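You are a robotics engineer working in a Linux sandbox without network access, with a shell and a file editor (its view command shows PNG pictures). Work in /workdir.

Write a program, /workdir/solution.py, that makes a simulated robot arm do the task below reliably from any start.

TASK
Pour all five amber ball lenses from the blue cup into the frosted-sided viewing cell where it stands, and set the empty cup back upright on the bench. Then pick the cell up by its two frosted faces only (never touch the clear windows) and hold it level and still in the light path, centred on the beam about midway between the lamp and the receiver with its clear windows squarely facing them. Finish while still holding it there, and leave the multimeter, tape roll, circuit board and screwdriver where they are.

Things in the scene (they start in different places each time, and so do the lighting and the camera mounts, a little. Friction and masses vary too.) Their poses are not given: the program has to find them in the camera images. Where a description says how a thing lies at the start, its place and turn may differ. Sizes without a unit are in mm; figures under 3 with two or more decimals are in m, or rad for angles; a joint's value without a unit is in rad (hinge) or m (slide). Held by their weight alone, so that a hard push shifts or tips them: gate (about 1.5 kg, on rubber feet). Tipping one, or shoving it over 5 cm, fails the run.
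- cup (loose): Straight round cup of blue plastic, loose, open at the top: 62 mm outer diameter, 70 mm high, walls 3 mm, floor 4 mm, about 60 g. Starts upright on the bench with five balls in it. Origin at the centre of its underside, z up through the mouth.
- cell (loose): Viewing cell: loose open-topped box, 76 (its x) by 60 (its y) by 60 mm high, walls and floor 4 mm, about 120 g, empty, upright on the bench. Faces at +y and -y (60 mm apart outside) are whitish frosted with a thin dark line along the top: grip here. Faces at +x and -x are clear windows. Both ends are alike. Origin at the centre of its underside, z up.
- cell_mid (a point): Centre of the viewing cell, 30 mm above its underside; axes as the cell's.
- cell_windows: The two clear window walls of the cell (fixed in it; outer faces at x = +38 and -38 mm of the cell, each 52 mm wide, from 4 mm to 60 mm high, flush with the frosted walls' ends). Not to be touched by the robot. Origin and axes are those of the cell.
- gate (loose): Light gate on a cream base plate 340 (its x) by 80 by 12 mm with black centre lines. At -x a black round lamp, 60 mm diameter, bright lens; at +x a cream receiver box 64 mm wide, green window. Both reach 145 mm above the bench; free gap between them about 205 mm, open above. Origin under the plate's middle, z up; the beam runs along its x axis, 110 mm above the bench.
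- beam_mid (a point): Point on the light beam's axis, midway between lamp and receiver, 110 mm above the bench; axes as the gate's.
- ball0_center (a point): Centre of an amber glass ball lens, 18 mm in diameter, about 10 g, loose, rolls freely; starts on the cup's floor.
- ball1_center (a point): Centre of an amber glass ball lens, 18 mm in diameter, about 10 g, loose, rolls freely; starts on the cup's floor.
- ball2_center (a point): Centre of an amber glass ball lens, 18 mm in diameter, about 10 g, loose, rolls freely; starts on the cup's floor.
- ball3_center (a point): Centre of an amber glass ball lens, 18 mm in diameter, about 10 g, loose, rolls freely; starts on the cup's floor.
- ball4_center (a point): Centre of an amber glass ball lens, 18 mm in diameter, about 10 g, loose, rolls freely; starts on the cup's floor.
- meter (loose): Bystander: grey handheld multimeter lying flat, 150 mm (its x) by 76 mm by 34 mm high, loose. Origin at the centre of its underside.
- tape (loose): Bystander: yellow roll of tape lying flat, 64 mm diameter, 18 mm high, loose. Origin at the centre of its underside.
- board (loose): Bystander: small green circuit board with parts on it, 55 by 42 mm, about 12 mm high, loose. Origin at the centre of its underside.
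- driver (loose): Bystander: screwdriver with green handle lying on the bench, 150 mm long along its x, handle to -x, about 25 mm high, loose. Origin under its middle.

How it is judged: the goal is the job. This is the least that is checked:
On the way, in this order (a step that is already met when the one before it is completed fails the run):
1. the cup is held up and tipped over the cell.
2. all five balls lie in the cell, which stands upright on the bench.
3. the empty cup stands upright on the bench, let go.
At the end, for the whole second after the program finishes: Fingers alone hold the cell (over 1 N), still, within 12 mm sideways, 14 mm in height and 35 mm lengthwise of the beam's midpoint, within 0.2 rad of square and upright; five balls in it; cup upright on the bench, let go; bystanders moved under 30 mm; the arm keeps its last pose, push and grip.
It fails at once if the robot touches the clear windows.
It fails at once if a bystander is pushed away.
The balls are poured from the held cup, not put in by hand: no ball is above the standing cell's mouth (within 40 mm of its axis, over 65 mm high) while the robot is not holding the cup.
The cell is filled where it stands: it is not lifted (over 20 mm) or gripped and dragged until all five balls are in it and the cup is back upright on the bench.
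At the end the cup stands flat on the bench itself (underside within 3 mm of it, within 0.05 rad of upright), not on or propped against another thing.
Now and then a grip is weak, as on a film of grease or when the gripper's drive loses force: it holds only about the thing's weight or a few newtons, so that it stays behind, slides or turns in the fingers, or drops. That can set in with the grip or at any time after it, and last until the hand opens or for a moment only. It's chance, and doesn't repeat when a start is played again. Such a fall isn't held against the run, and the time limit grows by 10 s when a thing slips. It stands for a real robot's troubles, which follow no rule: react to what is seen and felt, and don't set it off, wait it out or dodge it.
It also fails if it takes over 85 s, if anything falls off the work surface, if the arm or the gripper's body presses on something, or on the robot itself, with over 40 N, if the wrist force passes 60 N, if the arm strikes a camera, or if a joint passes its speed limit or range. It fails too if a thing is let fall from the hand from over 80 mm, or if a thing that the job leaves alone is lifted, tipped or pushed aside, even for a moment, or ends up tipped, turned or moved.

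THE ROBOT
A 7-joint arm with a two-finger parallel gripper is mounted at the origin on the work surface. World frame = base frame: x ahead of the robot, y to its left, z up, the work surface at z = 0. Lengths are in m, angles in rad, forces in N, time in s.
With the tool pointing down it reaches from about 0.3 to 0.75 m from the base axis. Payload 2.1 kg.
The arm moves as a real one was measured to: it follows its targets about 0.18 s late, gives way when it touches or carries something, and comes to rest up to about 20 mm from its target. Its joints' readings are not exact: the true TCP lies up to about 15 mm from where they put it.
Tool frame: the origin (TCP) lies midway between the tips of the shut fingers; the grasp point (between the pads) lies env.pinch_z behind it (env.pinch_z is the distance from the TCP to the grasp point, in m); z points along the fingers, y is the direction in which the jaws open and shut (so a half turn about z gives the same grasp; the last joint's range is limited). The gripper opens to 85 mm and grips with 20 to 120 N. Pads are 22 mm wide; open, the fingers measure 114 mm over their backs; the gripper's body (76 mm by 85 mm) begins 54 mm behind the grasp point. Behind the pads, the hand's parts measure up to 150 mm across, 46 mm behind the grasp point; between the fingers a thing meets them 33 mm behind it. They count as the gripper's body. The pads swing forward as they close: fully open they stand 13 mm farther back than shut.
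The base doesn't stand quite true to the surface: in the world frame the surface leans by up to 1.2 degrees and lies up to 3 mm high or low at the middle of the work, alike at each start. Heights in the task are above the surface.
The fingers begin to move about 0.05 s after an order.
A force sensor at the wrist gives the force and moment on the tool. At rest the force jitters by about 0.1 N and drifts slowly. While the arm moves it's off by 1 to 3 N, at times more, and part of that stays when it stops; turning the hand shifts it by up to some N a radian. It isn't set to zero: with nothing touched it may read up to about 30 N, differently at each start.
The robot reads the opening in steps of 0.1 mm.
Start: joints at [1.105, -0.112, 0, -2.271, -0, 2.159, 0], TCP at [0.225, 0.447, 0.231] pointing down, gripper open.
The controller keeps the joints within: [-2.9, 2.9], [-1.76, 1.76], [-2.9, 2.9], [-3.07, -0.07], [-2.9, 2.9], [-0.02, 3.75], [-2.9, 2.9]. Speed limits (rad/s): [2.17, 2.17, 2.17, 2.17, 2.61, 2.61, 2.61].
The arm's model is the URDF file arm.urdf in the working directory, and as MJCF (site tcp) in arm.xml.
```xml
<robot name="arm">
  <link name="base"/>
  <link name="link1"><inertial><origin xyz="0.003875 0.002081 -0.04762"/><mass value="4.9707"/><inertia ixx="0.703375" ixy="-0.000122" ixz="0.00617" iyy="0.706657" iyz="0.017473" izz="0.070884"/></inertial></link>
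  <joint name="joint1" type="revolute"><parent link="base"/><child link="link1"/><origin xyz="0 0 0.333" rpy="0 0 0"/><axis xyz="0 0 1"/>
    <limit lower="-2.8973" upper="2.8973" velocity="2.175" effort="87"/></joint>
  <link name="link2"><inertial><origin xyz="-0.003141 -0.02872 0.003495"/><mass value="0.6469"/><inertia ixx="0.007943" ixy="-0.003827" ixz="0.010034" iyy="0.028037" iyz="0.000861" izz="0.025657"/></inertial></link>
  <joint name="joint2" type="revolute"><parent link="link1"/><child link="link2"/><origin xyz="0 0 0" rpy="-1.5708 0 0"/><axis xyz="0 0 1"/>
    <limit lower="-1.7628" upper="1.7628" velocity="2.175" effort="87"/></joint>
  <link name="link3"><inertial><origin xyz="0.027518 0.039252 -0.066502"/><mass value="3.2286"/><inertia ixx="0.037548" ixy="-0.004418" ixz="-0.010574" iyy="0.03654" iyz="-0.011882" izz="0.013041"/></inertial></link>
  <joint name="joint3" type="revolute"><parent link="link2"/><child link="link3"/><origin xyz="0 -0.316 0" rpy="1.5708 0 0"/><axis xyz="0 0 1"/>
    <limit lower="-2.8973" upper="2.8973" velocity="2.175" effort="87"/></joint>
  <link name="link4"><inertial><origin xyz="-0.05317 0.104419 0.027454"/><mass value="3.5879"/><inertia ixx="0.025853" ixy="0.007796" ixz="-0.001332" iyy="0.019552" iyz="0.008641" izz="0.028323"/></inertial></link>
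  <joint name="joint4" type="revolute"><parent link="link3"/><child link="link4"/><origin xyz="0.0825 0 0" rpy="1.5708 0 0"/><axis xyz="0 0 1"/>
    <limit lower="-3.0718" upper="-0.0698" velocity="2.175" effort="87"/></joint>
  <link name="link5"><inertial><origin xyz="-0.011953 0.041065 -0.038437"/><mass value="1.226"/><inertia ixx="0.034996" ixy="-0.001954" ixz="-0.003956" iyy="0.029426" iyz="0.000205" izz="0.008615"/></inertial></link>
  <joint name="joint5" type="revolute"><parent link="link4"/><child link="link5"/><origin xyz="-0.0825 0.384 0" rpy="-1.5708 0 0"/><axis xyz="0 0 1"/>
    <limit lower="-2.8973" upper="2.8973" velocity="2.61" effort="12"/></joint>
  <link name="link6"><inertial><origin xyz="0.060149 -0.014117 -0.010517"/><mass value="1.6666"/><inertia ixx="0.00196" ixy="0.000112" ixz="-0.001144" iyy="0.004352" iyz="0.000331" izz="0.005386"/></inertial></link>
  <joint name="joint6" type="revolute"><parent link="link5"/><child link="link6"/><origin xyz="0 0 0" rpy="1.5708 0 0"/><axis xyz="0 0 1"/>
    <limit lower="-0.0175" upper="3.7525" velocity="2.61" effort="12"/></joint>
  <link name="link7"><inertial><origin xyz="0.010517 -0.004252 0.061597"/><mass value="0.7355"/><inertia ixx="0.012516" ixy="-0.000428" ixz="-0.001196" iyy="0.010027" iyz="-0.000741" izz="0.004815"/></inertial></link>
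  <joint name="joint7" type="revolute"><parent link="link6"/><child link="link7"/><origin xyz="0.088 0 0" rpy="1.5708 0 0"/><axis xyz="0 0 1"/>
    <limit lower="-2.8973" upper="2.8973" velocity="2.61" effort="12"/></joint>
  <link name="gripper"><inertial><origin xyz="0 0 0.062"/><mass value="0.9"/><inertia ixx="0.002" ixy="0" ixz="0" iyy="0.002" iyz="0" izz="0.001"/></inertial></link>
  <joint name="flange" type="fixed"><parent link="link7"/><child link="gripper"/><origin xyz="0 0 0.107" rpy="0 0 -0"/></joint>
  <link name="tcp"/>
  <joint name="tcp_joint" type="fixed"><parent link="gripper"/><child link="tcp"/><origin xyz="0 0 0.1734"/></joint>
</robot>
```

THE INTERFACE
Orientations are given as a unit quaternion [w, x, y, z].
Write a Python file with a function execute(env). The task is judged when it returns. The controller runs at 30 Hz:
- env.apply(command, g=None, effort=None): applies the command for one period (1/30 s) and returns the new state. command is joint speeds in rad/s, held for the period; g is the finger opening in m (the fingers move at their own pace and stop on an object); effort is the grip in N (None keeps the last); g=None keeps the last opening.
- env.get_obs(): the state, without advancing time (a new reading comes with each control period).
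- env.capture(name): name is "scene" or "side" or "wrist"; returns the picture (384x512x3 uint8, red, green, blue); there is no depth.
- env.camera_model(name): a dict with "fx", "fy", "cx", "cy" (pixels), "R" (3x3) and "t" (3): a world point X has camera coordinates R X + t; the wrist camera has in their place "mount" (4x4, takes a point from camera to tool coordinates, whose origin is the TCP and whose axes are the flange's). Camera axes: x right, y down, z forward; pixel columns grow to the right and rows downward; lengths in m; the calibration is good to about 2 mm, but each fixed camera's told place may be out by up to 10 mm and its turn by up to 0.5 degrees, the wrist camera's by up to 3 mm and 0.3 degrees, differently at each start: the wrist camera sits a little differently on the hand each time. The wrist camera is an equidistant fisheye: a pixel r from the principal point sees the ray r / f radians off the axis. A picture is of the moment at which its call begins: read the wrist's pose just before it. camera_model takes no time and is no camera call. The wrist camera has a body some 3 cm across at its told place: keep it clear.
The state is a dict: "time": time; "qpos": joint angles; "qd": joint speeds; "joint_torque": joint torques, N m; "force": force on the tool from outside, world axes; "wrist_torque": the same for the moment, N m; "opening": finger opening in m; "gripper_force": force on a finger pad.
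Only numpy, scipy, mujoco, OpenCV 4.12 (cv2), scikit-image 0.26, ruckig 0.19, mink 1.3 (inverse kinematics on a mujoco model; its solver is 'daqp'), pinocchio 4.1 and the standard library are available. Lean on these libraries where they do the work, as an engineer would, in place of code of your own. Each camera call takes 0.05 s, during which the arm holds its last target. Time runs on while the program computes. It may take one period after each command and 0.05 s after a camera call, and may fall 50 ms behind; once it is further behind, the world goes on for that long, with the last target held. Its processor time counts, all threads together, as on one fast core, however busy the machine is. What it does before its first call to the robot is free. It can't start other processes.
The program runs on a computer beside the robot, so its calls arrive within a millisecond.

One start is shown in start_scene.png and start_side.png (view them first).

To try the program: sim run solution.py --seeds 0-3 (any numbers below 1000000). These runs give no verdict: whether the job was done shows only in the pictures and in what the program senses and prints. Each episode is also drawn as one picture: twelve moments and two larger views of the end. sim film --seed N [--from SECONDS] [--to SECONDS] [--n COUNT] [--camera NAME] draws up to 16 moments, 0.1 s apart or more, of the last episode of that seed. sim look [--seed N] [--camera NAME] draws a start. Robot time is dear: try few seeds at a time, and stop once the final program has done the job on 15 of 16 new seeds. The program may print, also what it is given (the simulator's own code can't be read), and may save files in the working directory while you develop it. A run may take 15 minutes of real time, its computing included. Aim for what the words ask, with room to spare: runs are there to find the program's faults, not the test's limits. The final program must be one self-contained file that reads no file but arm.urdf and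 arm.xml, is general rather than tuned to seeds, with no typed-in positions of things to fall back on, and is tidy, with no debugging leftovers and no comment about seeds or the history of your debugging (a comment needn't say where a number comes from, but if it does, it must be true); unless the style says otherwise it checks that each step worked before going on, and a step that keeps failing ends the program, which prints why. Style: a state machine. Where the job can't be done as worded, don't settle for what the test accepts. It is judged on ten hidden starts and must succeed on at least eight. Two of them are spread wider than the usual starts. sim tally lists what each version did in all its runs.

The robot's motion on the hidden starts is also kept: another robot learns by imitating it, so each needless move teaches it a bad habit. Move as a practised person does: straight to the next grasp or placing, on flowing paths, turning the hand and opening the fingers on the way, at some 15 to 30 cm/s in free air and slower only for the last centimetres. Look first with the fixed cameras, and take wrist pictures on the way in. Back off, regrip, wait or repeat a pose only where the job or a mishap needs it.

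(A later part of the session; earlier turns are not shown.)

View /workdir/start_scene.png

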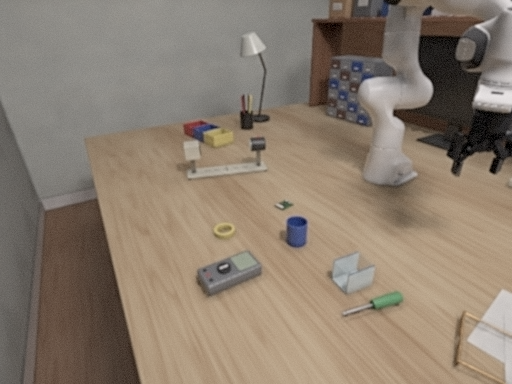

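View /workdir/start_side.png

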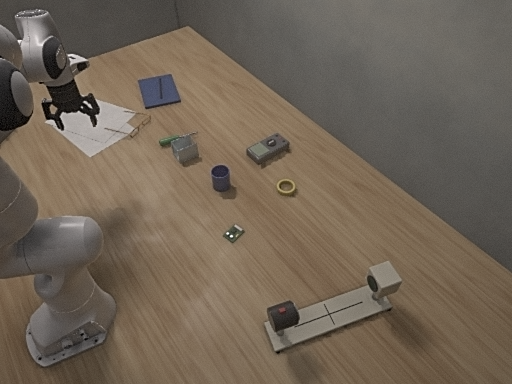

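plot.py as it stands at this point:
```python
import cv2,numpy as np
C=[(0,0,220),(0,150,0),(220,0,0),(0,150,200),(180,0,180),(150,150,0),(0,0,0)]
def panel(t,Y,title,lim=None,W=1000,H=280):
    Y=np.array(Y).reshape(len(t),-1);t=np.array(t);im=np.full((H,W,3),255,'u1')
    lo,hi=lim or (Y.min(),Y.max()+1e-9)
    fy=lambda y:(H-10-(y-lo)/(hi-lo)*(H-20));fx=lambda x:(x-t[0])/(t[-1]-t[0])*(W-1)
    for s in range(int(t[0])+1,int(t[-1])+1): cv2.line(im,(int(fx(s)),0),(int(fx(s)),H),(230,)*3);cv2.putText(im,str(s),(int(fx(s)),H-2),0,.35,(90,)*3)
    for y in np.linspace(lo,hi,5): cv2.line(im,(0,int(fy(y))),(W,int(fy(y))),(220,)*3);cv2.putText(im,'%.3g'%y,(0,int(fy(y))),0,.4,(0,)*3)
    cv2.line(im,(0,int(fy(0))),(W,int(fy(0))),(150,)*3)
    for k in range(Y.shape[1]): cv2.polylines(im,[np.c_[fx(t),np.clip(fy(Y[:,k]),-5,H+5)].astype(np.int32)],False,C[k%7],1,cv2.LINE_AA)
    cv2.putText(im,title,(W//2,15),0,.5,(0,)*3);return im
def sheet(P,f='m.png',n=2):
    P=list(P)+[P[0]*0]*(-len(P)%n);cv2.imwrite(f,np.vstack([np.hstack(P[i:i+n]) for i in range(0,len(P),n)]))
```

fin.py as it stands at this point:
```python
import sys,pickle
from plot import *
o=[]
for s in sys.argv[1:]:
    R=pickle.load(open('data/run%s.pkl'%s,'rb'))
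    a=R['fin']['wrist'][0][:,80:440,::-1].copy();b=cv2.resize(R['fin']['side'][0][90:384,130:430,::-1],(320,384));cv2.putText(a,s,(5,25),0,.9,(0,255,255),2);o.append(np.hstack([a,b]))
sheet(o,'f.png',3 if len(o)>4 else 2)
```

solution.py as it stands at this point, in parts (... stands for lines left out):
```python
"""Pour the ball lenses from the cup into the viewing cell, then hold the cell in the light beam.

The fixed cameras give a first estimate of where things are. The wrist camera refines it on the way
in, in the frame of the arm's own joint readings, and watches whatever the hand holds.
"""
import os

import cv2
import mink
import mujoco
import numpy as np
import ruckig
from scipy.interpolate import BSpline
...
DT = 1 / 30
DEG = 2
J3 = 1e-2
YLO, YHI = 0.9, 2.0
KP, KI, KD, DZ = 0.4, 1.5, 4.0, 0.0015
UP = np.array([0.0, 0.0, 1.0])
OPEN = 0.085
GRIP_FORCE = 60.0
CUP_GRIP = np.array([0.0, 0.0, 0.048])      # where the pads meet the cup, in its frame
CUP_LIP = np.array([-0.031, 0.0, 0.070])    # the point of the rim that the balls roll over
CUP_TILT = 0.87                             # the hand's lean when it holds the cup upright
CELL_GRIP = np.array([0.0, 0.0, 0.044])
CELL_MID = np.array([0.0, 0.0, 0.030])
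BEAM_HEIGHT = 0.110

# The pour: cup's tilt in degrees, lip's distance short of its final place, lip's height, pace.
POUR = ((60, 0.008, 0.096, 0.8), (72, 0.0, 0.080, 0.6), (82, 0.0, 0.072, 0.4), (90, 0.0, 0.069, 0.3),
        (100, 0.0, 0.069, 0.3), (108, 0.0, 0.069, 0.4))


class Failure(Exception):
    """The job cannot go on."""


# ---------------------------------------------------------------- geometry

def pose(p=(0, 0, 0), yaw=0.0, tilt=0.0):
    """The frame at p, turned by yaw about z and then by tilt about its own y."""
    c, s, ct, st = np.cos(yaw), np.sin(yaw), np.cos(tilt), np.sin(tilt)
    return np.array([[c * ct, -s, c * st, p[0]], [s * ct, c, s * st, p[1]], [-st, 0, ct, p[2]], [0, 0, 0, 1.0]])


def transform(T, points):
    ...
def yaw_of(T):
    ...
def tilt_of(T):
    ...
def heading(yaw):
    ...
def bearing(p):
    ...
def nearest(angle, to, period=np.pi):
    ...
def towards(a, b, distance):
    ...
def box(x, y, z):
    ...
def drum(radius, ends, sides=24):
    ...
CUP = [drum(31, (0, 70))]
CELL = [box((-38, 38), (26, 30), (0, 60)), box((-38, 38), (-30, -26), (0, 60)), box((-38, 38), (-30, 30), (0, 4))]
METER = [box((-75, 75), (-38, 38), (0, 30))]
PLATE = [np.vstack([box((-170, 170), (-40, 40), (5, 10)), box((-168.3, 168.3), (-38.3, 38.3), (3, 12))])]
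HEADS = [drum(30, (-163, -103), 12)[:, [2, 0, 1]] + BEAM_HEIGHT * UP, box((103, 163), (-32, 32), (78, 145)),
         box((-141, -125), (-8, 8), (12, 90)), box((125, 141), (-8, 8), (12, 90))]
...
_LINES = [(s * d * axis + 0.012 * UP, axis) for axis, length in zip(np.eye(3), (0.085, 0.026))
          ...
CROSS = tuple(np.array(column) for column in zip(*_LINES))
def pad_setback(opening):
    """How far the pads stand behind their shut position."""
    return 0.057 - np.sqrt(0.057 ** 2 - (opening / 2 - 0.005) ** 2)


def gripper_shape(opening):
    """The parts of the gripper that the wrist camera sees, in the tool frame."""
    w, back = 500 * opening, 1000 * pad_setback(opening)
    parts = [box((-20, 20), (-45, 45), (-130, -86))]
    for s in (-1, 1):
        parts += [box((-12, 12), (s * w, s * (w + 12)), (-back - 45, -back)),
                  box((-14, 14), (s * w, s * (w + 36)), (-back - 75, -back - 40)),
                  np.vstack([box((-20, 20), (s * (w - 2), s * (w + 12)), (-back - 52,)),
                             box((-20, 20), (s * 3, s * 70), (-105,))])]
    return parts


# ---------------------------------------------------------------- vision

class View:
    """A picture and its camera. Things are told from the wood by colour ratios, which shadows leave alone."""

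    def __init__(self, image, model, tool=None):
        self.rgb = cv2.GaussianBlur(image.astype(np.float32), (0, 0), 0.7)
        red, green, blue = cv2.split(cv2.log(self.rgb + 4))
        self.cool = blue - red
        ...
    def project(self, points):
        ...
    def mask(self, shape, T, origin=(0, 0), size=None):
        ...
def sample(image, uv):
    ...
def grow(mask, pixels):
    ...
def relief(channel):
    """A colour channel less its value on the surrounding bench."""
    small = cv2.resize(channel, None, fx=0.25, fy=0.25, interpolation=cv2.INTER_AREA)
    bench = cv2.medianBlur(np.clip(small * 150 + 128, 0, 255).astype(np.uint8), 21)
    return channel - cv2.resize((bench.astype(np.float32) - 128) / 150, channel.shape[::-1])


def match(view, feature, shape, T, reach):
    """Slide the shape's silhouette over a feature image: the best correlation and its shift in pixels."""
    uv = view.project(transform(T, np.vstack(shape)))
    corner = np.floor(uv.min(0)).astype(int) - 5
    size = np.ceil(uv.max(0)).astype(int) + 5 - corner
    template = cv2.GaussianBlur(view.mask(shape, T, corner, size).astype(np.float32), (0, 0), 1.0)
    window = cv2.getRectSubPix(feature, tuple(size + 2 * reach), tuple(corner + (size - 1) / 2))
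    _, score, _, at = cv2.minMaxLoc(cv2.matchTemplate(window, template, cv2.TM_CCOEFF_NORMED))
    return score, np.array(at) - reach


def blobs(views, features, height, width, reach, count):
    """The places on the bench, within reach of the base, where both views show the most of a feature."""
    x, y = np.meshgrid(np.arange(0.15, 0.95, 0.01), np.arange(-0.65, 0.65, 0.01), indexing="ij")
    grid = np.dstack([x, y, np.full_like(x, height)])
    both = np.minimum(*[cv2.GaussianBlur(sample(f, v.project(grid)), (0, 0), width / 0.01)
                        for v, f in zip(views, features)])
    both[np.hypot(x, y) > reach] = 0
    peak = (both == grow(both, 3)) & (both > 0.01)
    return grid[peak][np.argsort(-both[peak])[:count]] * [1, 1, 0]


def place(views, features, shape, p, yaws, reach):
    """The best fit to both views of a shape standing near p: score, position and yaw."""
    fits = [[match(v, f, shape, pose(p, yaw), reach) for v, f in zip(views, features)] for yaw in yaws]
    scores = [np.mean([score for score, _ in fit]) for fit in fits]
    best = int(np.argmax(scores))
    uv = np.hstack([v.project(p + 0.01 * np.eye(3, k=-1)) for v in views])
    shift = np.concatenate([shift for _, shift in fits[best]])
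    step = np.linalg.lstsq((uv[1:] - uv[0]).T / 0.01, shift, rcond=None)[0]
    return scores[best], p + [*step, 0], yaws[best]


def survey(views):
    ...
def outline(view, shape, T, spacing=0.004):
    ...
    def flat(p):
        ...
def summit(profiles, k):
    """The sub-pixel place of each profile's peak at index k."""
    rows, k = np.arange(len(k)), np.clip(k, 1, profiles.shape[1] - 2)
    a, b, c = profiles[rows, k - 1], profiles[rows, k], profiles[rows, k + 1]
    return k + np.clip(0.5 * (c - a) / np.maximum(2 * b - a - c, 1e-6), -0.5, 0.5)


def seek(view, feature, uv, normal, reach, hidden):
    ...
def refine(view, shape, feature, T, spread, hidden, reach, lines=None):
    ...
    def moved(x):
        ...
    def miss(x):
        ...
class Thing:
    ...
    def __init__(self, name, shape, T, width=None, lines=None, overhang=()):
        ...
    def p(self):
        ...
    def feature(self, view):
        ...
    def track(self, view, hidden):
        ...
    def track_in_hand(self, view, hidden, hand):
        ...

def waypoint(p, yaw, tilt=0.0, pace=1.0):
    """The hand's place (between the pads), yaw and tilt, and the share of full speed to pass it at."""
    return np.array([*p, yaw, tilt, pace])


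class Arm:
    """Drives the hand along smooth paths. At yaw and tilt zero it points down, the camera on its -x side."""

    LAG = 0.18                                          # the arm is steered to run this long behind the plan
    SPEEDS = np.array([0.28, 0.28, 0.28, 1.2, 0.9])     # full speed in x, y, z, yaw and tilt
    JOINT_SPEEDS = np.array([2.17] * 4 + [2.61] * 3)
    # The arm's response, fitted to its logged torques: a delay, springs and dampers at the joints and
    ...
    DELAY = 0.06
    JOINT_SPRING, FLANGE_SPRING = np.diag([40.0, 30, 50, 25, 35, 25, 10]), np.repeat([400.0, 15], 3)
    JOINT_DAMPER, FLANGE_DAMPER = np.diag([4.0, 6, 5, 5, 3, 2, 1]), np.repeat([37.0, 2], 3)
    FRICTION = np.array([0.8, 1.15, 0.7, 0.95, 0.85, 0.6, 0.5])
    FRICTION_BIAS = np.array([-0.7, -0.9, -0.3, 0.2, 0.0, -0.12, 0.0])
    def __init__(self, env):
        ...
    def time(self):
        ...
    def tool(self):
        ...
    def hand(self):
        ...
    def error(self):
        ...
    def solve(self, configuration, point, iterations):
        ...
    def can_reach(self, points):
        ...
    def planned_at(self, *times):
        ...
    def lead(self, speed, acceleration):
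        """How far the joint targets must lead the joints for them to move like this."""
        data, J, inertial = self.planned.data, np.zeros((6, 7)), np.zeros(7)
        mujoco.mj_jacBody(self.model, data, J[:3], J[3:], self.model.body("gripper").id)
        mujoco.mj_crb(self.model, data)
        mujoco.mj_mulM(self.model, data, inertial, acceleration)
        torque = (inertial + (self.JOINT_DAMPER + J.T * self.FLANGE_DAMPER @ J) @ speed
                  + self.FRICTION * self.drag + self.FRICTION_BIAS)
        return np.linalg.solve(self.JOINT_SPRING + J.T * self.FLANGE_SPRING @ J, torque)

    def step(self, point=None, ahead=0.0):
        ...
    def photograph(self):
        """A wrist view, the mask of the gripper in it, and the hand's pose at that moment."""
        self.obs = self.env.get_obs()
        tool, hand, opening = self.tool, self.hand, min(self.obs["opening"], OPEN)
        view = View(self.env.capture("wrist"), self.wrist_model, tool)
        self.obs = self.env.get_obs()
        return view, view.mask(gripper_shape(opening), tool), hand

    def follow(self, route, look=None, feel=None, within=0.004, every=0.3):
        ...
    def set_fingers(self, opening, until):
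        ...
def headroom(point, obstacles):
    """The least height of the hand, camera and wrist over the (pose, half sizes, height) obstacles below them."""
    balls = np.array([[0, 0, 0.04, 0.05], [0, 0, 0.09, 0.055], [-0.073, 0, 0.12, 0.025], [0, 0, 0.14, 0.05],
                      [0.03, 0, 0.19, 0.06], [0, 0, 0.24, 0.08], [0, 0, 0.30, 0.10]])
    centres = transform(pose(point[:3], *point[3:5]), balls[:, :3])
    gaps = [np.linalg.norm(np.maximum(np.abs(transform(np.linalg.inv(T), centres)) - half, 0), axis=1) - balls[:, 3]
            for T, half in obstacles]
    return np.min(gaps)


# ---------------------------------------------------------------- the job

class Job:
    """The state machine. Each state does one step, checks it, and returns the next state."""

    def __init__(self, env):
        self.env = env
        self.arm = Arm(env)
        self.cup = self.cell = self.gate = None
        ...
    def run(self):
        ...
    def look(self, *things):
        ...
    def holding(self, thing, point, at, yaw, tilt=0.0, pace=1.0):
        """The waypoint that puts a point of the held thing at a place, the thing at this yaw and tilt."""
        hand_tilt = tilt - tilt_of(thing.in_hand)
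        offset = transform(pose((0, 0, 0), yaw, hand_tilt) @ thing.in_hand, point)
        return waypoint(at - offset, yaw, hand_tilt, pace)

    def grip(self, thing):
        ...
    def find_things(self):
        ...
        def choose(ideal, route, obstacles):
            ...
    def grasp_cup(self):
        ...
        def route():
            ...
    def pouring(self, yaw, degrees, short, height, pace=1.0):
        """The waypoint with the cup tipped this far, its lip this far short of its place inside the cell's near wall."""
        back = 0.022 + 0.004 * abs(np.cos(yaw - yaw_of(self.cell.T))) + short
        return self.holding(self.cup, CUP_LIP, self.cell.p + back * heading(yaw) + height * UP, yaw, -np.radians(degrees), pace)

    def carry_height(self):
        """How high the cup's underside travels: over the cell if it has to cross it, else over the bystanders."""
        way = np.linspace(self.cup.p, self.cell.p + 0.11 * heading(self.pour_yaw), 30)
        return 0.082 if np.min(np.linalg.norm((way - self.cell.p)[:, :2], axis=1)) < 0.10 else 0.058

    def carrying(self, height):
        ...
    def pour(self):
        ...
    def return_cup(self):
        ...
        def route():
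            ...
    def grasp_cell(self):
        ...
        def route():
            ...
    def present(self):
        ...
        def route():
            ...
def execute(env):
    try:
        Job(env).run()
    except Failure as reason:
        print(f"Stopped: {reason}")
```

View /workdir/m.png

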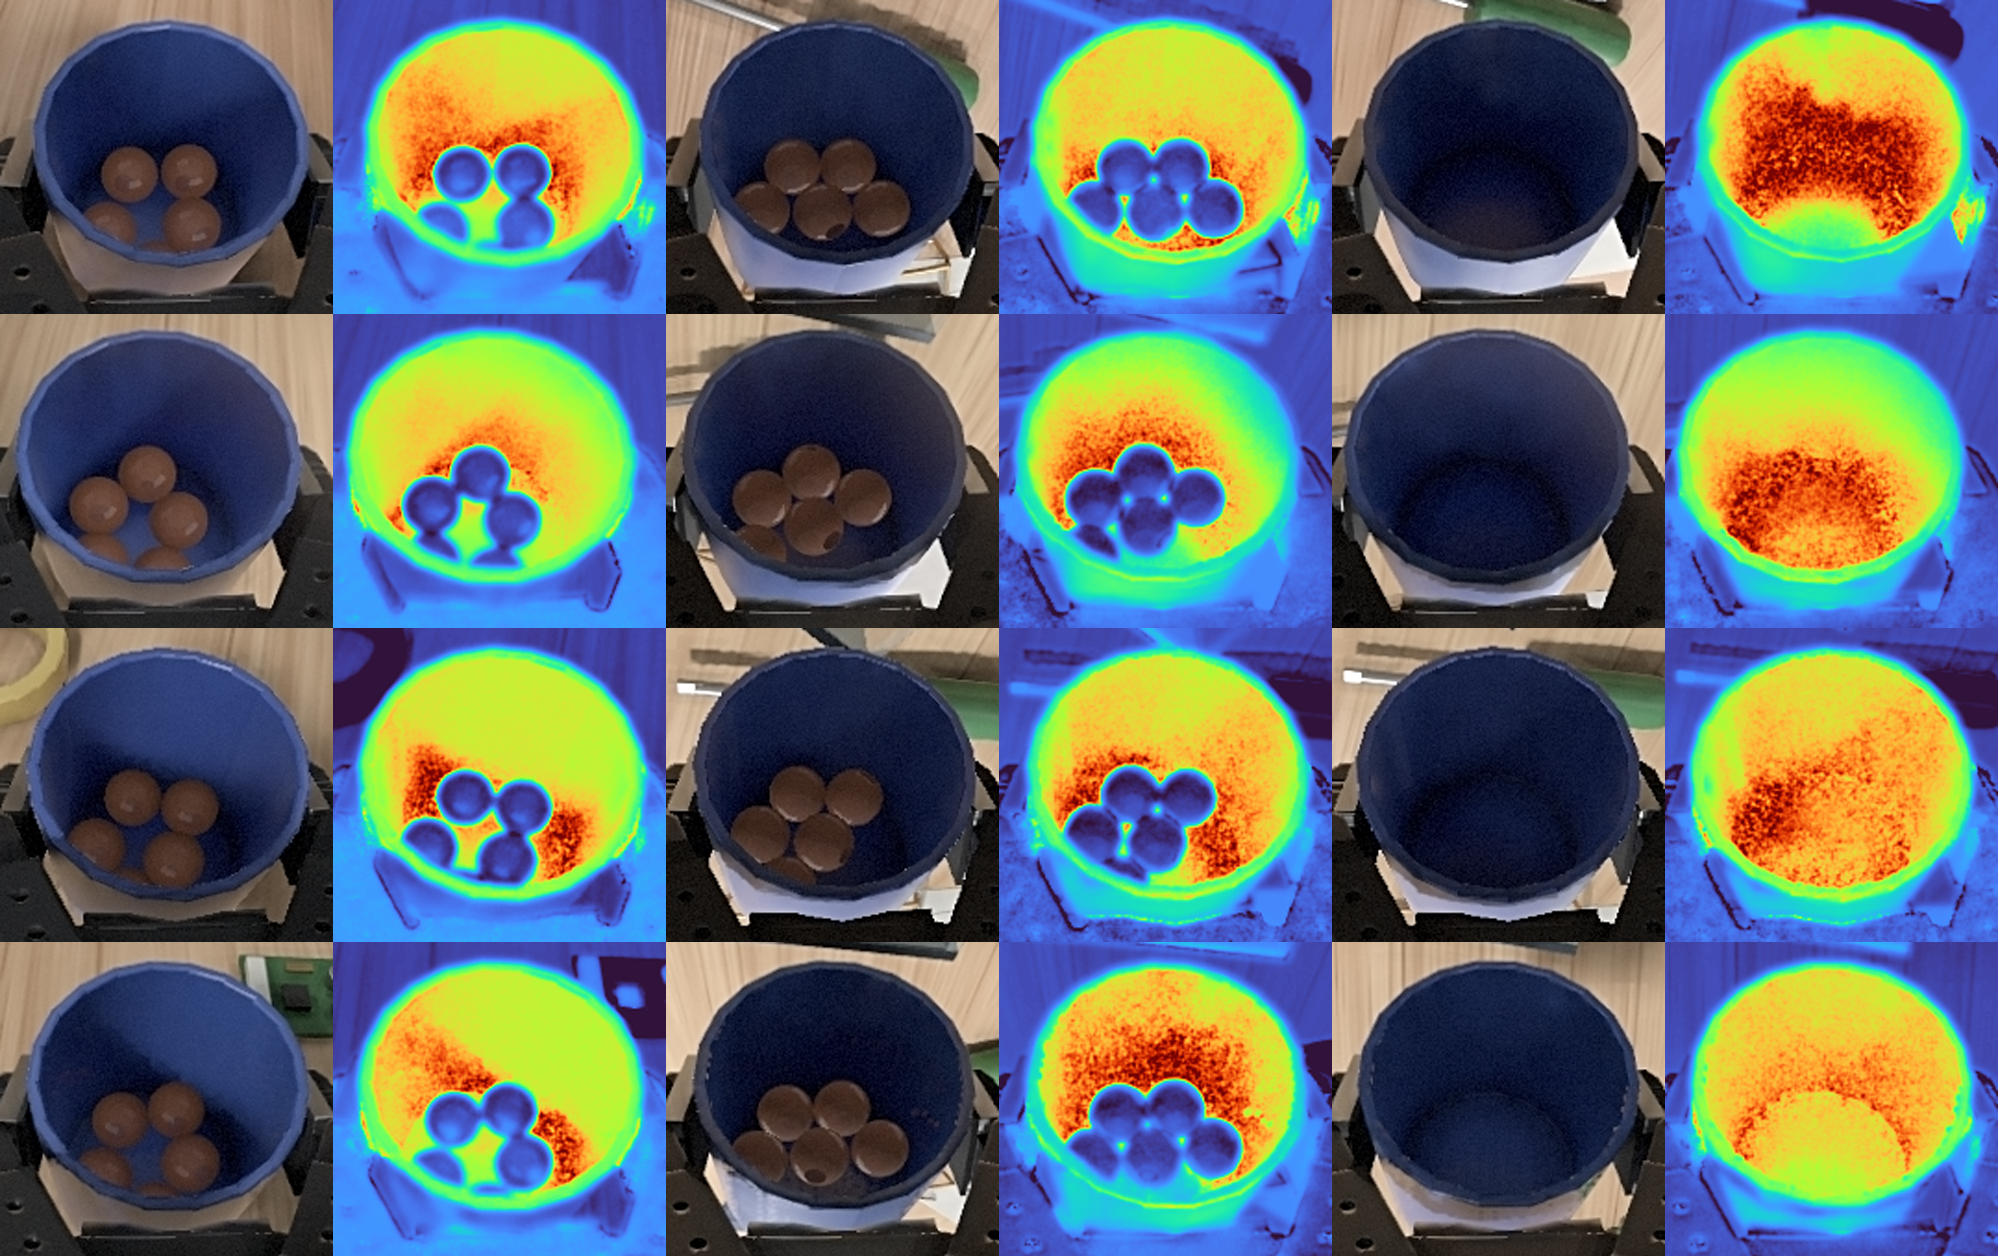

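```bash
cd /workdir; cp solution.py v1.py; cat > solution.py <<'E'
"""Pour the ball lenses from the cup into the viewing cell, then hold the cell in the light beam.

The fixed cameras give a first estimate of where things are. The wrist camera refines it on the way
in, in the frame of the arm's own joint readings, and watches whatever the hand holds. The cup is
gripped from the side with the hand leaning back, so that it pours by tipping about the jaw axis with
no finger beneath it.
"""
import os
from collections import Counter, namedtuple

import cv2
import mink
import mujoco
import numpy as np
import ruckig
from scipy.interpolate import BSpline

cv2.setNumThreads(1)

DT = 1 / 30
UP = np.array([0.0, 0.0, 1.0])
ORIGIN = np.zeros(3)
OPEN = 0.085
GRIP_FORCE = 60.0
MAX_TRIES = 5

BALLS = 5
CUP_GRIP = 0.050                            # height at which the pads meet the cup
CUP_LIP = np.array([-0.031, 0.0, 0.070])    # the point of the rim that the balls roll over
CUP_HEEL = np.array([-0.031, 0.0, 0.0])     # the cup's lowest point while it is being tipped
CELL_GRIP, CELL_GRIP_HIGH = 0.044, 0.052    # the higher grip keeps the fingertips above the meter
CELL_MID = 0.030
CELL_CARRY = 0.095                          # height of the cell's underside on its way, clear of the cup
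BEAM_HEIGHT = 0.110
PLATE_HEIGHT = 0.012

# Rows: the cup's tilt in degrees, how far its lip is short of the pouring place, the lip's height, the pace.
POUR = ((60, 0.008, 0.096, 0.8), (72, 0.0, 0.080, 0.6), (82, 0.0, 0.072, 0.4), (90, 0.0, 0.069, 0.27),
        (100, 0.0, 0.069, 0.27), (112, 0.0, 0.069, 0.3))
UNPOUR = ((85, 0.004, 0.082, 1.0), (62, 0.012, 0.105, 1.0))

# What can cut a move short.
BUMPED, UNSEEN = "the hand bumped into something", "the wrist camera does not find it where it should be"
SLIPPED, DROPPED = "it slips in the fingers", "it is gone from the fingers"
EMPTY = "the cup is empty"


class Failure(Exception):
    """The job cannot go on."""


# ---------------------------------------------------------------- geometry

def pose(p=ORIGIN, yaw=0.0, tilt=0.0):
    """The frame at p, turned by yaw about z and then by tilt about its own y."""
    c, s, ct, st = np.cos(yaw), np.sin(yaw), np.cos(tilt), np.sin(tilt)
    return np.array([[c * ct, -s, c * st, p[0]], [s * ct, c, s * st, p[1]], [-st, 0, ct, p[2]], [0, 0, 0, 1.0]])


def transform(T, points):
    return points @ T[:3, :3].T + T[:3, 3]


def yaw_of(T):
    return np.arctan2(-T[0, 1], T[1, 1])


def tilt_of(T):
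    return np.arctan2(-T[2, 0], T[2, 2])


def heading(yaw):
    return np.array([np.cos(yaw), np.sin(yaw), 0.0])


def bearing(p):
    return np.arctan2(p[1], p[0])


def nearest(angle, to):
    """The angle, give or take half turns, that is nearest to another."""
    return to + (angle - to + np.pi / 2) % np.pi - np.pi / 2


def apart(a, b):
    """Distance as seen from above."""
    return np.hypot(a[..., 0] - b[..., 0], a[..., 1] - b[..., 1])


def towards(a, b, distance):
    """The point this far from a, level with it, on the way to b; at most a third of the way."""
    return a + (b - a) * [1, 1, 0] * min(distance / (apart(a, b) + 1e-9), 1 / 3)


def box(x, y, z):
    """The corners of a box whose bounds are given in mm."""
    return np.array([[a, b, c] for a in x for b in y for c in z]) / 1000


def drum(radius, ends, sides=24):
    """The corners of an upright cylinder whose sizes are given in mm."""
    angles = np.arange(sides) * 2 * np.pi / sides
    return np.array([[radius * np.cos(a), radius * np.sin(a), z] for z in ends for a in angles]) / 1000


# A shape is a list of convex parts. The cell's clear windows hardly show and are left out.
CUP = [drum(31, (0, 70))]
MOUTH = [drum(31, (70,))]
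CELL = [box((-38, 38), (26, 30), (0, 60)), box((-38, 38), (-30, -26), (0, 60)), box((-38, 38), (-30, 30), (0, 4))]
METER = [box((-75, 75), (-38, 38), (0, 30))]
PLATE = [np.vstack([box((-170, 170), (-40, 40), (5, 10)), box((-168.3, 168.3), (-38.3, 38.3), (3, 12))])]
HEADS = [drum(30, (-163, -103), 12)[:, [2, 0, 1]] + BEAM_HEIGHT * UP, box((103, 163), (-32, 32), (78, 145)),
         box((-141, -125), (-8, 8), (12, 90)), box((125, 141), (-8, 8), (12, 90))]

# Balls (x, y, z, radius) round the fingers, links, body, camera and wrist, in the hand's frame.
HAND = np.array([[0, s * y, z, r] for s in (-1, 1) for y, z, r in ((47, -2, 13), (50, 28, 16), (56, 52, 22))]
                + [[0, 0, 55, 25], [0, 0, 90, 45], [0, 0, 135, 45], [-73, 0, 119, 22], [0, 0, 185, 55],
                   [50, 30, 185, 40], [50, -30, 185, 40], [0, 0, 250, 75], [0, 0, 310, 95]]) / 1000


def clearance(point, obstacles):
    """The hand's least distance, at a waypoint, from some boxes given as (pose, half sizes)."""
    centres = transform(pose(point[:3], *point[3:5]), HAND[:, :3])
    return min(np.min(np.linalg.norm(np.maximum(np.abs(transform(np.linalg.inv(T), centres)) - half, 0), axis=1)
                      - HAND[:, 3]) for T, half in obstacles)


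def pad_setback(opening):
    """How far the pads stand behind their shut position."""
    return 0.057 - np.sqrt(0.057 ** 2 - (opening / 2 - 0.005) ** 2)


def gripper_shape(opening):
    """The parts of the gripper that the wrist camera sees, in the tool frame."""
    w, back = 500 * opening, 1000 * pad_setback(opening)
    parts = [box((-20, 20), (-45, 45), (-130, -86))]
    for s in (-1, 1):
        parts += [box((-12, 12), (s * w, s * (w + 12)), (-back - 45, -back)),
                  box((-14, 14), (s * w, s * (w + 36)), (-back - 75, -back - 40)),
                  np.vstack([box((-20, 20), (s * (w - 2), s * (w + 12)), (-back - 52,)),
                             box((-20, 20), (s * 3, s * 70), (-105,))])]
    return parts


# ---------------------------------------------------------------- pictures

class View:
    """A picture and its camera. Things are told from the wood by colour ratios, which shadows leave alone."""

    def __init__(self, image, model, tool=None):
        self.rgb = cv2.GaussianBlur(image.astype(np.float32), (0, 0), 0.7)
        red, green, blue = cv2.split(cv2.log(self.rgb + 4))
        self.cool, self.blue = blue - red, blue - green
        self.features = {"grey": np.minimum(self.cool, 0.05), "blue": np.minimum(self.blue, 0.05),
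                         "mouth": -np.clip(red, 3.9, 4.7), "ink": self.cool - 0.5 * green}
        self.f = np.array([model["fx"], model["fy"]])
        self.c = np.array([model["cx"], model["cy"]])
        self.fisheye = tool is not None
        if self.fisheye:
            self.T = np.linalg.inv(tool @ np.asarray(model["mount"]))
        else:
            self.T = np.eye(4)
            self.T[:3, :3], self.T[:3, 3] = model["R"], model["t"]
        self.eye = -self.T[:3, :3].T @ self.T[:3, 3]

    def project(self, points):
        p = transform(self.T, points)
        if self.fisheye:
            r = np.hypot(p[..., 0], p[..., 1]) + 1e-9
            k = np.arctan2(r, p[..., 2]) / r
        else:
            k = 1 / np.maximum(p[..., 2], 1e-3)
        return p[..., :2] * k[..., None] * self.f + self.c

    def mask(self, shape, T, corner=(0, 0), size=None):
        canvas = np.zeros(self.cool.shape if size is None else size[::-1], np.uint8)
        for part in shape:
            uv = self.project(transform(T, part)) - corner
            cv2.fillConvexPoly(canvas, cv2.convexHull(np.round(uv * 16).astype(np.int32)), 1, cv2.LINE_8, 4)
        return canvas


def sample(image, uv):
    return cv2.remap(image, uv.astype(np.float32), None, cv2.INTER_LINEAR, borderMode=cv2.BORDER_REPLICATE)


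def is_hidden(hidden, uv):
    """Which pixels are masked or outside the picture."""
    return cv2.remap(hidden, uv.astype(np.float32), None, cv2.INTER_NEAREST, borderValue=1)


def grow(image, pixels):
    return cv2.dilate(image, np.ones((2 * pixels + 1,) * 2, np.uint8))


def cup_has_balls(view, T):
    return np.count_nonzero((view.cool < -0.4) & (view.mask([drum(24, (70,))], T) > 0)) > 60


def count_balls(view, hidden, T):
    """How many balls show on the floor of the cell at pose T, on a 1 mm grid through their centres."""
    x, y = np.meshgrid(np.arange(-34, 35), np.arange(-26, 27))
    uv = view.project(transform(T, np.dstack([x, y, np.full_like(x, 13)]) / 1000))
    backed = 1.0 - is_hidden(hidden | (1 - view.mask(CELL, T)), uv)     # elsewhere the wood shows through
    disc = cv2.getStructuringElement(cv2.MORPH_ELLIPSE, (15, 15)).astype(np.float32)
    amber = cv2.filter2D((sample(view.cool, uv) < -0.22) * backed, -1, disc)
    score = amber / np.maximum(cv2.filter2D(backed, -1, disc), 0.5 * disc.sum()) + 1e-3 * amber / disc.sum()
    score[(np.abs(x) > 28) | (np.abs(y) > 20)] = 0
    count = 0
    while score.max() > 0.75:
        best = score.argmax()
        score[np.hypot(x - x.flat[best], y - y.flat[best]) < 13] = 0
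        count += 1
    return count


# ---------------------------------------------------------------- first look, with the fixed cameras

def relief(channel):
    """A colour channel less its value on the surrounding bench."""
    small = cv2.resize(channel, None, fx=0.25, fy=0.25, interpolation=cv2.INTER_AREA)
    bench = cv2.medianBlur(np.clip(small * 150 + 128, 0, 255).astype(np.uint8), 21)
    return channel - cv2.resize((bench.astype(np.float32) - 128) / 150, channel.shape[::-1])


def match(view, feature, shape, T, slide):
    """Slide the shape's silhouette over a feature image: the best correlation and its shift in pixels."""
    uv = view.project(transform(T, np.vstack(shape)))
    corner = np.floor(uv.min(0)).astype(int) - 5
    size = np.ceil(uv.max(0)).astype(int) + 5 - corner
    template = cv2.GaussianBlur(view.mask(shape, T, corner, size).astype(np.float32), (0, 0), 1.0)
    window = cv2.getRectSubPix(feature, tuple(size + 2 * slide), tuple(corner + (size - 1) / 2))
    _, score, _, at = cv2.minMaxLoc(cv2.matchTemplate(window, template, cv2.TM_CCOEFF_NORMED))
    return score, np.array(at) - slide


def blobs(views, features, height, width, reach, count):
    """The places on the bench, within reach of the base, where both views show the most of a feature."""
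    x, y = np.meshgrid(np.arange(0.15, 0.95, 0.01), np.arange(-0.65, 0.65, 0.01), indexing="ij")
    grid = np.dstack([x, y, np.full_like(x, height)])
    both = np.minimum(*[cv2.GaussianBlur(sample(f, v.project(grid)), (0, 0), width / 0.01)
                        for v, f in zip(views, features)])
    peak = (both == grow(both, 3)) & (both > 0.01) & (np.hypot(x, y) < reach)
    return grid[peak][np.argsort(-both[peak])[:count]] * [1, 1, 0]


def place(views, features, shape, p, yaws, slide):
    """The best fit to both views of a shape standing near p: score, position and yaw."""
    fits = [[match(v, f, shape, pose(p, yaw), slide) for v, f in zip(views, features)] for yaw in yaws]
    scores = [np.mean([score for score, _ in fit]) for fit in fits]
    best = int(np.argmax(scores))
    uv = np.hstack([v.project(p + 0.01 * np.eye(3, k=-1)) for v in views])
    shift = np.concatenate([shift for _, shift in fits[best]])
    step = np.linalg.lstsq((uv[1:] - uv[0]).T / 0.01, shift, rcond=None)[0]
    return scores[best], p + [*step, 0], yaws[best]


def survey(views):
    """Rough poses of the cup, gate, meter and cell. Each one found is blanked out for the next."""
    cool = [np.clip(relief(v.cool), 0, 0.3) for v in views]
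    blue = [np.clip(relief(v.blue - 0.5 * v.cool), 0, 0.15) for v in views]
    found = {}
    for name, shape, features, height, width, reach, count, turns, slide, least in (
            ("cup", CUP, blue, 0.035, 0.015, 0.85, 3, 1, 8, 0.7),
            ("gate", PLATE + HEADS, cool, 0.012, 0.05, 0.9, 3, 12, 18, 0.5),
            ("meter", METER, cool, 0.02, 0.03, 1.0, 3, 8, 12, 0.65),
            ("cell", CELL, cool, 0.03, 0.015, 0.85, 4, 12, 8, 0.62)):
        fits = [place(views, features, shape, p, bearing(p) + np.pi * (np.arange(turns) / turns - 0.5), slide)
                for p in blobs(views, features, height, width, reach, count)]
        if not fits:
            continue
        score, p, yaw = max(fits, key=lambda fit: fit[0])
        if turns > 1:
            score, p, yaw = place(views, features, shape, p, yaw + np.linspace(-0.5, 0.5, 5) * np.pi / turns, 10)
        if score < least:
            continue
        found[name] = pose(p, yaw)
        for view, feature, rest in zip(views, features, cool):
            shift = match(view, feature, shape, found[name], 8)[1]
            rest[grow(view.mask(shape, found[name], -shift), 2) > 0] = 0
    return found


# ---------------------------------------------------------------- close look, with the wrist camera

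def summit(profiles, k):
    """The sub-pixel place of each profile's peak at index k."""
    rows, k = np.arange(len(k)), np.clip(k, 1, profiles.shape[1] - 2)
    a, b, c = profiles[rows, k - 1], profiles[rows, k], profiles[rows, k + 1]
    return k + np.clip(0.5 * (c - a) / np.maximum(2 * b - a - c, 1e-6), -0.5, 0.5)


def scan(uv, normal, span, margin, hidden):
    """Pixel rows along the normals, span + margin each way, and which places within span are clear of the mask."""
    grid = uv[:, None] + np.arange(-span - margin, span + margin + 1)[:, None] * normal[:, None]
    return grid, cv2.dilate(is_hidden(hidden, grid), np.ones((1, 7), np.uint8))[:, margin:-margin] == 0


def preference(span):
    """Weights that favour the nearer of two like matches."""
    return 1 - 0.4 * np.abs(np.linspace(-1, 1, 2 * span + 1))


class Outline:
    """A shape's silhouette, across which a feature of the picture steps down."""

    def __init__(self, shape, feature):
        self.shape, self.feature = shape, feature

    def points(self, view, T, spacing=0.004):
        """Points on the silhouette and the edge directions there, in the shape's frame."""
        eye = transform(np.linalg.inv(T), view.eye)
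        ahead = np.vstack(self.shape).mean(0) - eye
        ahead /= np.linalg.norm(ahead)
        right = np.cross(view.T[1, :3] @ T[:3, :3], ahead)
        right /= np.linalg.norm(right)
        axes = np.array([right, np.cross(ahead, right)]).T

        def flat(p):
            return (p - eye) @ axes / np.maximum((p - eye) @ ahead, 1e-3)[:, None]

        rings = [part[cv2.convexHull(flat(part).astype(np.float32), returnPoints=False).ravel()] for part in self.shape]
        points, directions = [], []
        for ring in rings:
            step = np.roll(ring, -1, 0) - ring
            length = np.linalg.norm(step, axis=1)
            start = np.cumsum(length) - length
            s = np.arange(spacing / 2, length.sum(), spacing)
            edge = np.searchsorted(start, s) - 1
            along = step[edge] / length[edge, None]
            p = ring[edge] + along * (s - start[edge])[:, None]
            free = np.ones(len(p), bool)
            for other in (flat(other) for other in rings if other is not ring):
                side = np.roll(other, -1, 0) - other
                out = side[:, ::-1] * [1, -1] / (np.linalg.norm(side, axis=1)[:, None] + 1e-12)
                free &= (flat(p) @ out.T - (other * out).sum(1)).max(1) > 0.004
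            points.append(p[free])
            directions.append(along[free])
        return np.vstack(points), np.vstack(directions)

    def seek(self, view, T, uv, normal, span, hidden):
        """The edge's offsets along the normals in pixels, which were found, and which points are in view."""
        grid, clear = scan(uv, normal, span, 4, hidden)
        f, rgb = sample(view.features[self.feature], grid), sample(view.rgb, grid)
        step = (f[:, 1:-7] + f[:, 2:-6] - f[:, 6:-2] - f[:, 7:-1]) / 2 * clear
        k = (step * preference(span)).argmax(1)
        slope = np.pad(np.linalg.norm(rgb[:, 2:] - rgb[:, :-2], axis=2), ((0, 0), (1, 1)))
        sharpest = (slope * (np.abs(np.arange(f.shape[1]) - 4 - k[:, None]) <= 2)).argmax(1)
        return summit(slope, sharpest) - span - 4, step[np.arange(len(k)), k] > 0.06, clear[:, span]


class Lines:
    """Dark lines of a given width on a level face, from pairs of end points in mm."""

    def __init__(self, ends, width, count):
        ends = np.array(ends) / 1000
        self.width = width / 1000
        self.places = np.vstack([np.linspace(a, b, count) for a, b in ends])
        self.along = np.repeat([(b - a) / np.linalg.norm(b - a) for a, b in ends], count, axis=0)

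    def points(self, view, T):
        return self.places, self.along

    def seek(self, view, T, uv, normal, span, hidden):
        """The lines' offsets along the normals in pixels, which were found, and which points are in view."""
        across = view.project(transform(T, self.places + self.width * np.cross(UP, self.along))) - uv
        stretch = np.clip(np.abs((across * normal).sum(1)) / 5, 0.7, 3.0)   # sampled so that a line is 5 wide
        span = int(np.ceil(span / stretch.mean()))
        grid, clear = scan(uv, normal * stretch[:, None], span, 7, hidden)
        ink = sample(view.features["ink"], grid)
        middle, side = cv2.blur(ink, (5, 1))[:, 7:-7], cv2.blur(ink, (3, 1))
        left, right = side[:, 3:-11], side[:, 11:-3]
        depth = middle - np.maximum(left, right)
        score = (middle - (left + right) / 2 + np.minimum(depth, 0)) * clear
        k = (score * preference(span)).argmax(1)
        return (summit(score, k) - span) * stretch, (depth * clear)[np.arange(len(k)), k] > 0.06, clear[:, span]


CUP_CUES = [Outline(CUP, "blue"), Outline(MOUTH, "mouth")]
CELL_CUES = [Outline(CELL, "grey"), Lines([((-35, y, 60), (35, y, 60)) for y in (-28, 28)], 4, 24)]
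GATE_CUES = [Outline(PLATE, "grey"), Lines([((8 * s, 0, 12), (85 * s, 0, 12)) for s in (-1, 1)]
                                           + [((0, 8 * s, 12), (0, 26 * s, 12)) for s in (-1, 1)], 3, 14)]

# A pose, how many points of the cues fit it, their share of those in view, and the share in view.
Fit = namedtuple("Fit", "T count share in_view")


def refine(view, cues, T, spread, hidden, span):
    """Fit cues to a view, searching span pixels round pose T, which may be out by spread along and about its axes."""
    centre = np.vstack(cues[0].shape).mean(0)

    def moved(x):
        D = np.eye(4)
        D[:3, :3] = cv2.Rodrigues(x[3:])[0]
        D[:3, 3] = x[:3] + centre - D[:3, :3] @ centre
        return T @ D

    def miss(x):
        return ((view.project(transform(moved(x), points)) - seen) * normals).sum(1)

    x = np.zeros(6)
    for span in (span, max(span // 2, 5), 5, 3):
        now, matches = moved(x), []
        for cue in cues:
            p, along = cue.points(view, now)
            uv = view.project(transform(now, p))
            tangent = view.project(transform(now, p + 1e-3 * along)) - uv
            normal = tangent[:, ::-1] * [1, -1] / (np.linalg.norm(tangent, axis=1)[:, None] + 1e-9)
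            offset, found, in_view = cue.seek(view, now, uv, normal, span, hidden)
            found &= in_view
            matches.append((p[found], normal[found], (uv + offset[:, None] * normal)[found], in_view))
        points, normals, seen, visible = (np.concatenate(column) for column in zip(*matches))
        if len(points) < 15:
            return Fit(T, 0, 0.0, visible.mean())
        residual = miss(x)
        J = np.array([miss(x + 1e-5 * e) - residual for e in np.eye(6)]).T / 1e-5
        step = np.zeros(6)
        for scale in np.geomspace(span / 2, max(0.9, span / 10), 6):
            w = 0.25 / (1 + ((residual + J @ step) / scale) ** 2) ** 2
            step = -np.linalg.solve(J.T @ (J * w[:, None]) + np.diag(spread ** -2.0),
                                    J.T @ (w * residual) + x / spread ** 2)
        x = x + step
    count = int((np.abs(miss(x)) < 1.6).sum())
    return Fit(moved(x), count, count / visible.sum(), visible.mean())


def best_fit(fits, enough):
    """The first of the fits whose share is enough, or else the best of them."""
    tried = []
    for fit in fits:
        tried.append(fit)
        if fit.share >= enough and fit.count >= 25:
            return fit
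    return max(tried, key=lambda fit: fit.count)


class Thing:
    """A thing of the job: where it last stood and, while it is held, how it sits in the hand."""

    def __init__(self, name, T, cues, width=None, held_cues=None, overhang=(), least_in_view=0.55):
        self.name, self.T, self.cues, self.shape = name, T, cues, cues[0].shape
        self.width, self.held_cues, self.overhang, self.least_in_view = width, held_cues, overhang, least_in_view
        self.seen_from = None       # the wrist camera's place at the last sighting
        self.in_hand = None         # pose in the hand's frame
        self.as_gripped = None      # in_hand when the fingers shut

    @property
    def p(self):
        return self.T[:3, 3]

    def sighted(self, fit, least_share=0.55):
        return fit.share >= least_share and fit.count >= 45 and fit.in_view >= self.least_in_view

    def track(self, view, hidden):
        """Refine the pose of the standing thing; False if the view does not show it."""
        ray = transform(self.T, np.vstack(self.shape).mean(0)) - view.eye
        distance = np.linalg.norm(ray)
        if distance > 0.45 or np.any(np.abs(view.project(view.eye + ray) - view.c) > view.c - 10):
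            return False
        if self.overhang:
            hidden = hidden | grow(view.mask(self.overhang, self.T), 6)
        doubt = 0.03 if self.seen_from is None else min(0.016, 0.005 + 0.05 * np.linalg.norm(view.eye - self.seen_from))
        spread = np.array([doubt / 2] * 3 + [0.012, 0.012, 5 * doubt])
        start = pose(self.p, yaw_of(self.T)) if self.T[2, 2] > 0.998 else self.T
        span = int(doubt / distance * view.f[0]) + 3
        fit = refine(view, self.cues, start, spread, hidden, span)
        if fit.in_view >= self.least_in_view and fit.share < 0.7:
            shifts = [s * max(doubt, 0.012) * ray / distance for s in (-0.7, 0.7)]
            if self.seen_from is None:
                shifts += [0.02 * heading(a) for a in np.arange(3) * 2 * np.pi / 3]
            fit = best_fit(chain([fit], (refine(view, self.cues, pose(d) @ start, spread, hidden, span) for d in shifts)), 0.7)
        if not self.sighted(fit) or np.linalg.norm(fit.T[:3, 3] - self.p) > 1.5 * doubt + 0.012:
            return False
        self.T, self.seen_from = fit.T, view.eye
        return True

    def search(self, view, hidden):
        """Look for the thing standing anywhere near where it should be; False if it is not found."""
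        steps = np.arange(-4, 5) * 0.03
        shifts = sorted((np.array([x, y, 0]) for x in steps for y in steps), key=np.linalg.norm)
        turns = (0.0,) if self.shape is CUP else (0.0, 0.5, -0.5, 1.0, -1.0, 1.57)
        starts = sorted(((d, turn) for d in shifts for turn in turns), key=lambda s: np.linalg.norm(s[0]) + 0.08 * abs(s[1]))
        spread = np.array([0.02, 0.02, 0.008, 0.04, 0.04, 0.3])
        fit = best_fit((fit for d, turn in starts[:200] for fit in [
            refine(view, self.cues, pose(self.p + d, yaw_of(self.T) + turn), spread, hidden, 24)] if fit.in_view > 0.6), 0.7)
        if not self.sighted(fit, 0.6) or abs(fit.T[2, 3] - self.p[2]) > 0.025:
            return False
        self.T, self.seen_from = fit.T, view.eye
        return True

    def track_in_hand(self, view, hidden, hand, grip_check=False):
        """Follow the held thing as it slides or turns between the pads; False if the view does not show it there."""
        if self.shape is CUP:
            hidden = np.zeros_like(hidden)      # its mouth is nearer to the camera than the fingers are
        spread = np.array([0.006, 0.003, 0.006, 0.01, 0.01 if grip_check else 0.15, 0.01])
        down = -hand[2, :3]
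        starts = [pose(slide * down, 0.0, turn) @ self.in_hand for slide, turn in (
            (0, 0), (0.01, 0), (0, 0.25), (0.02, 0), (0, -0.25), (0.012, 0.3), (0, 0.55), (0.03, 0), (0.012, 0.6), (0, -0.55))]
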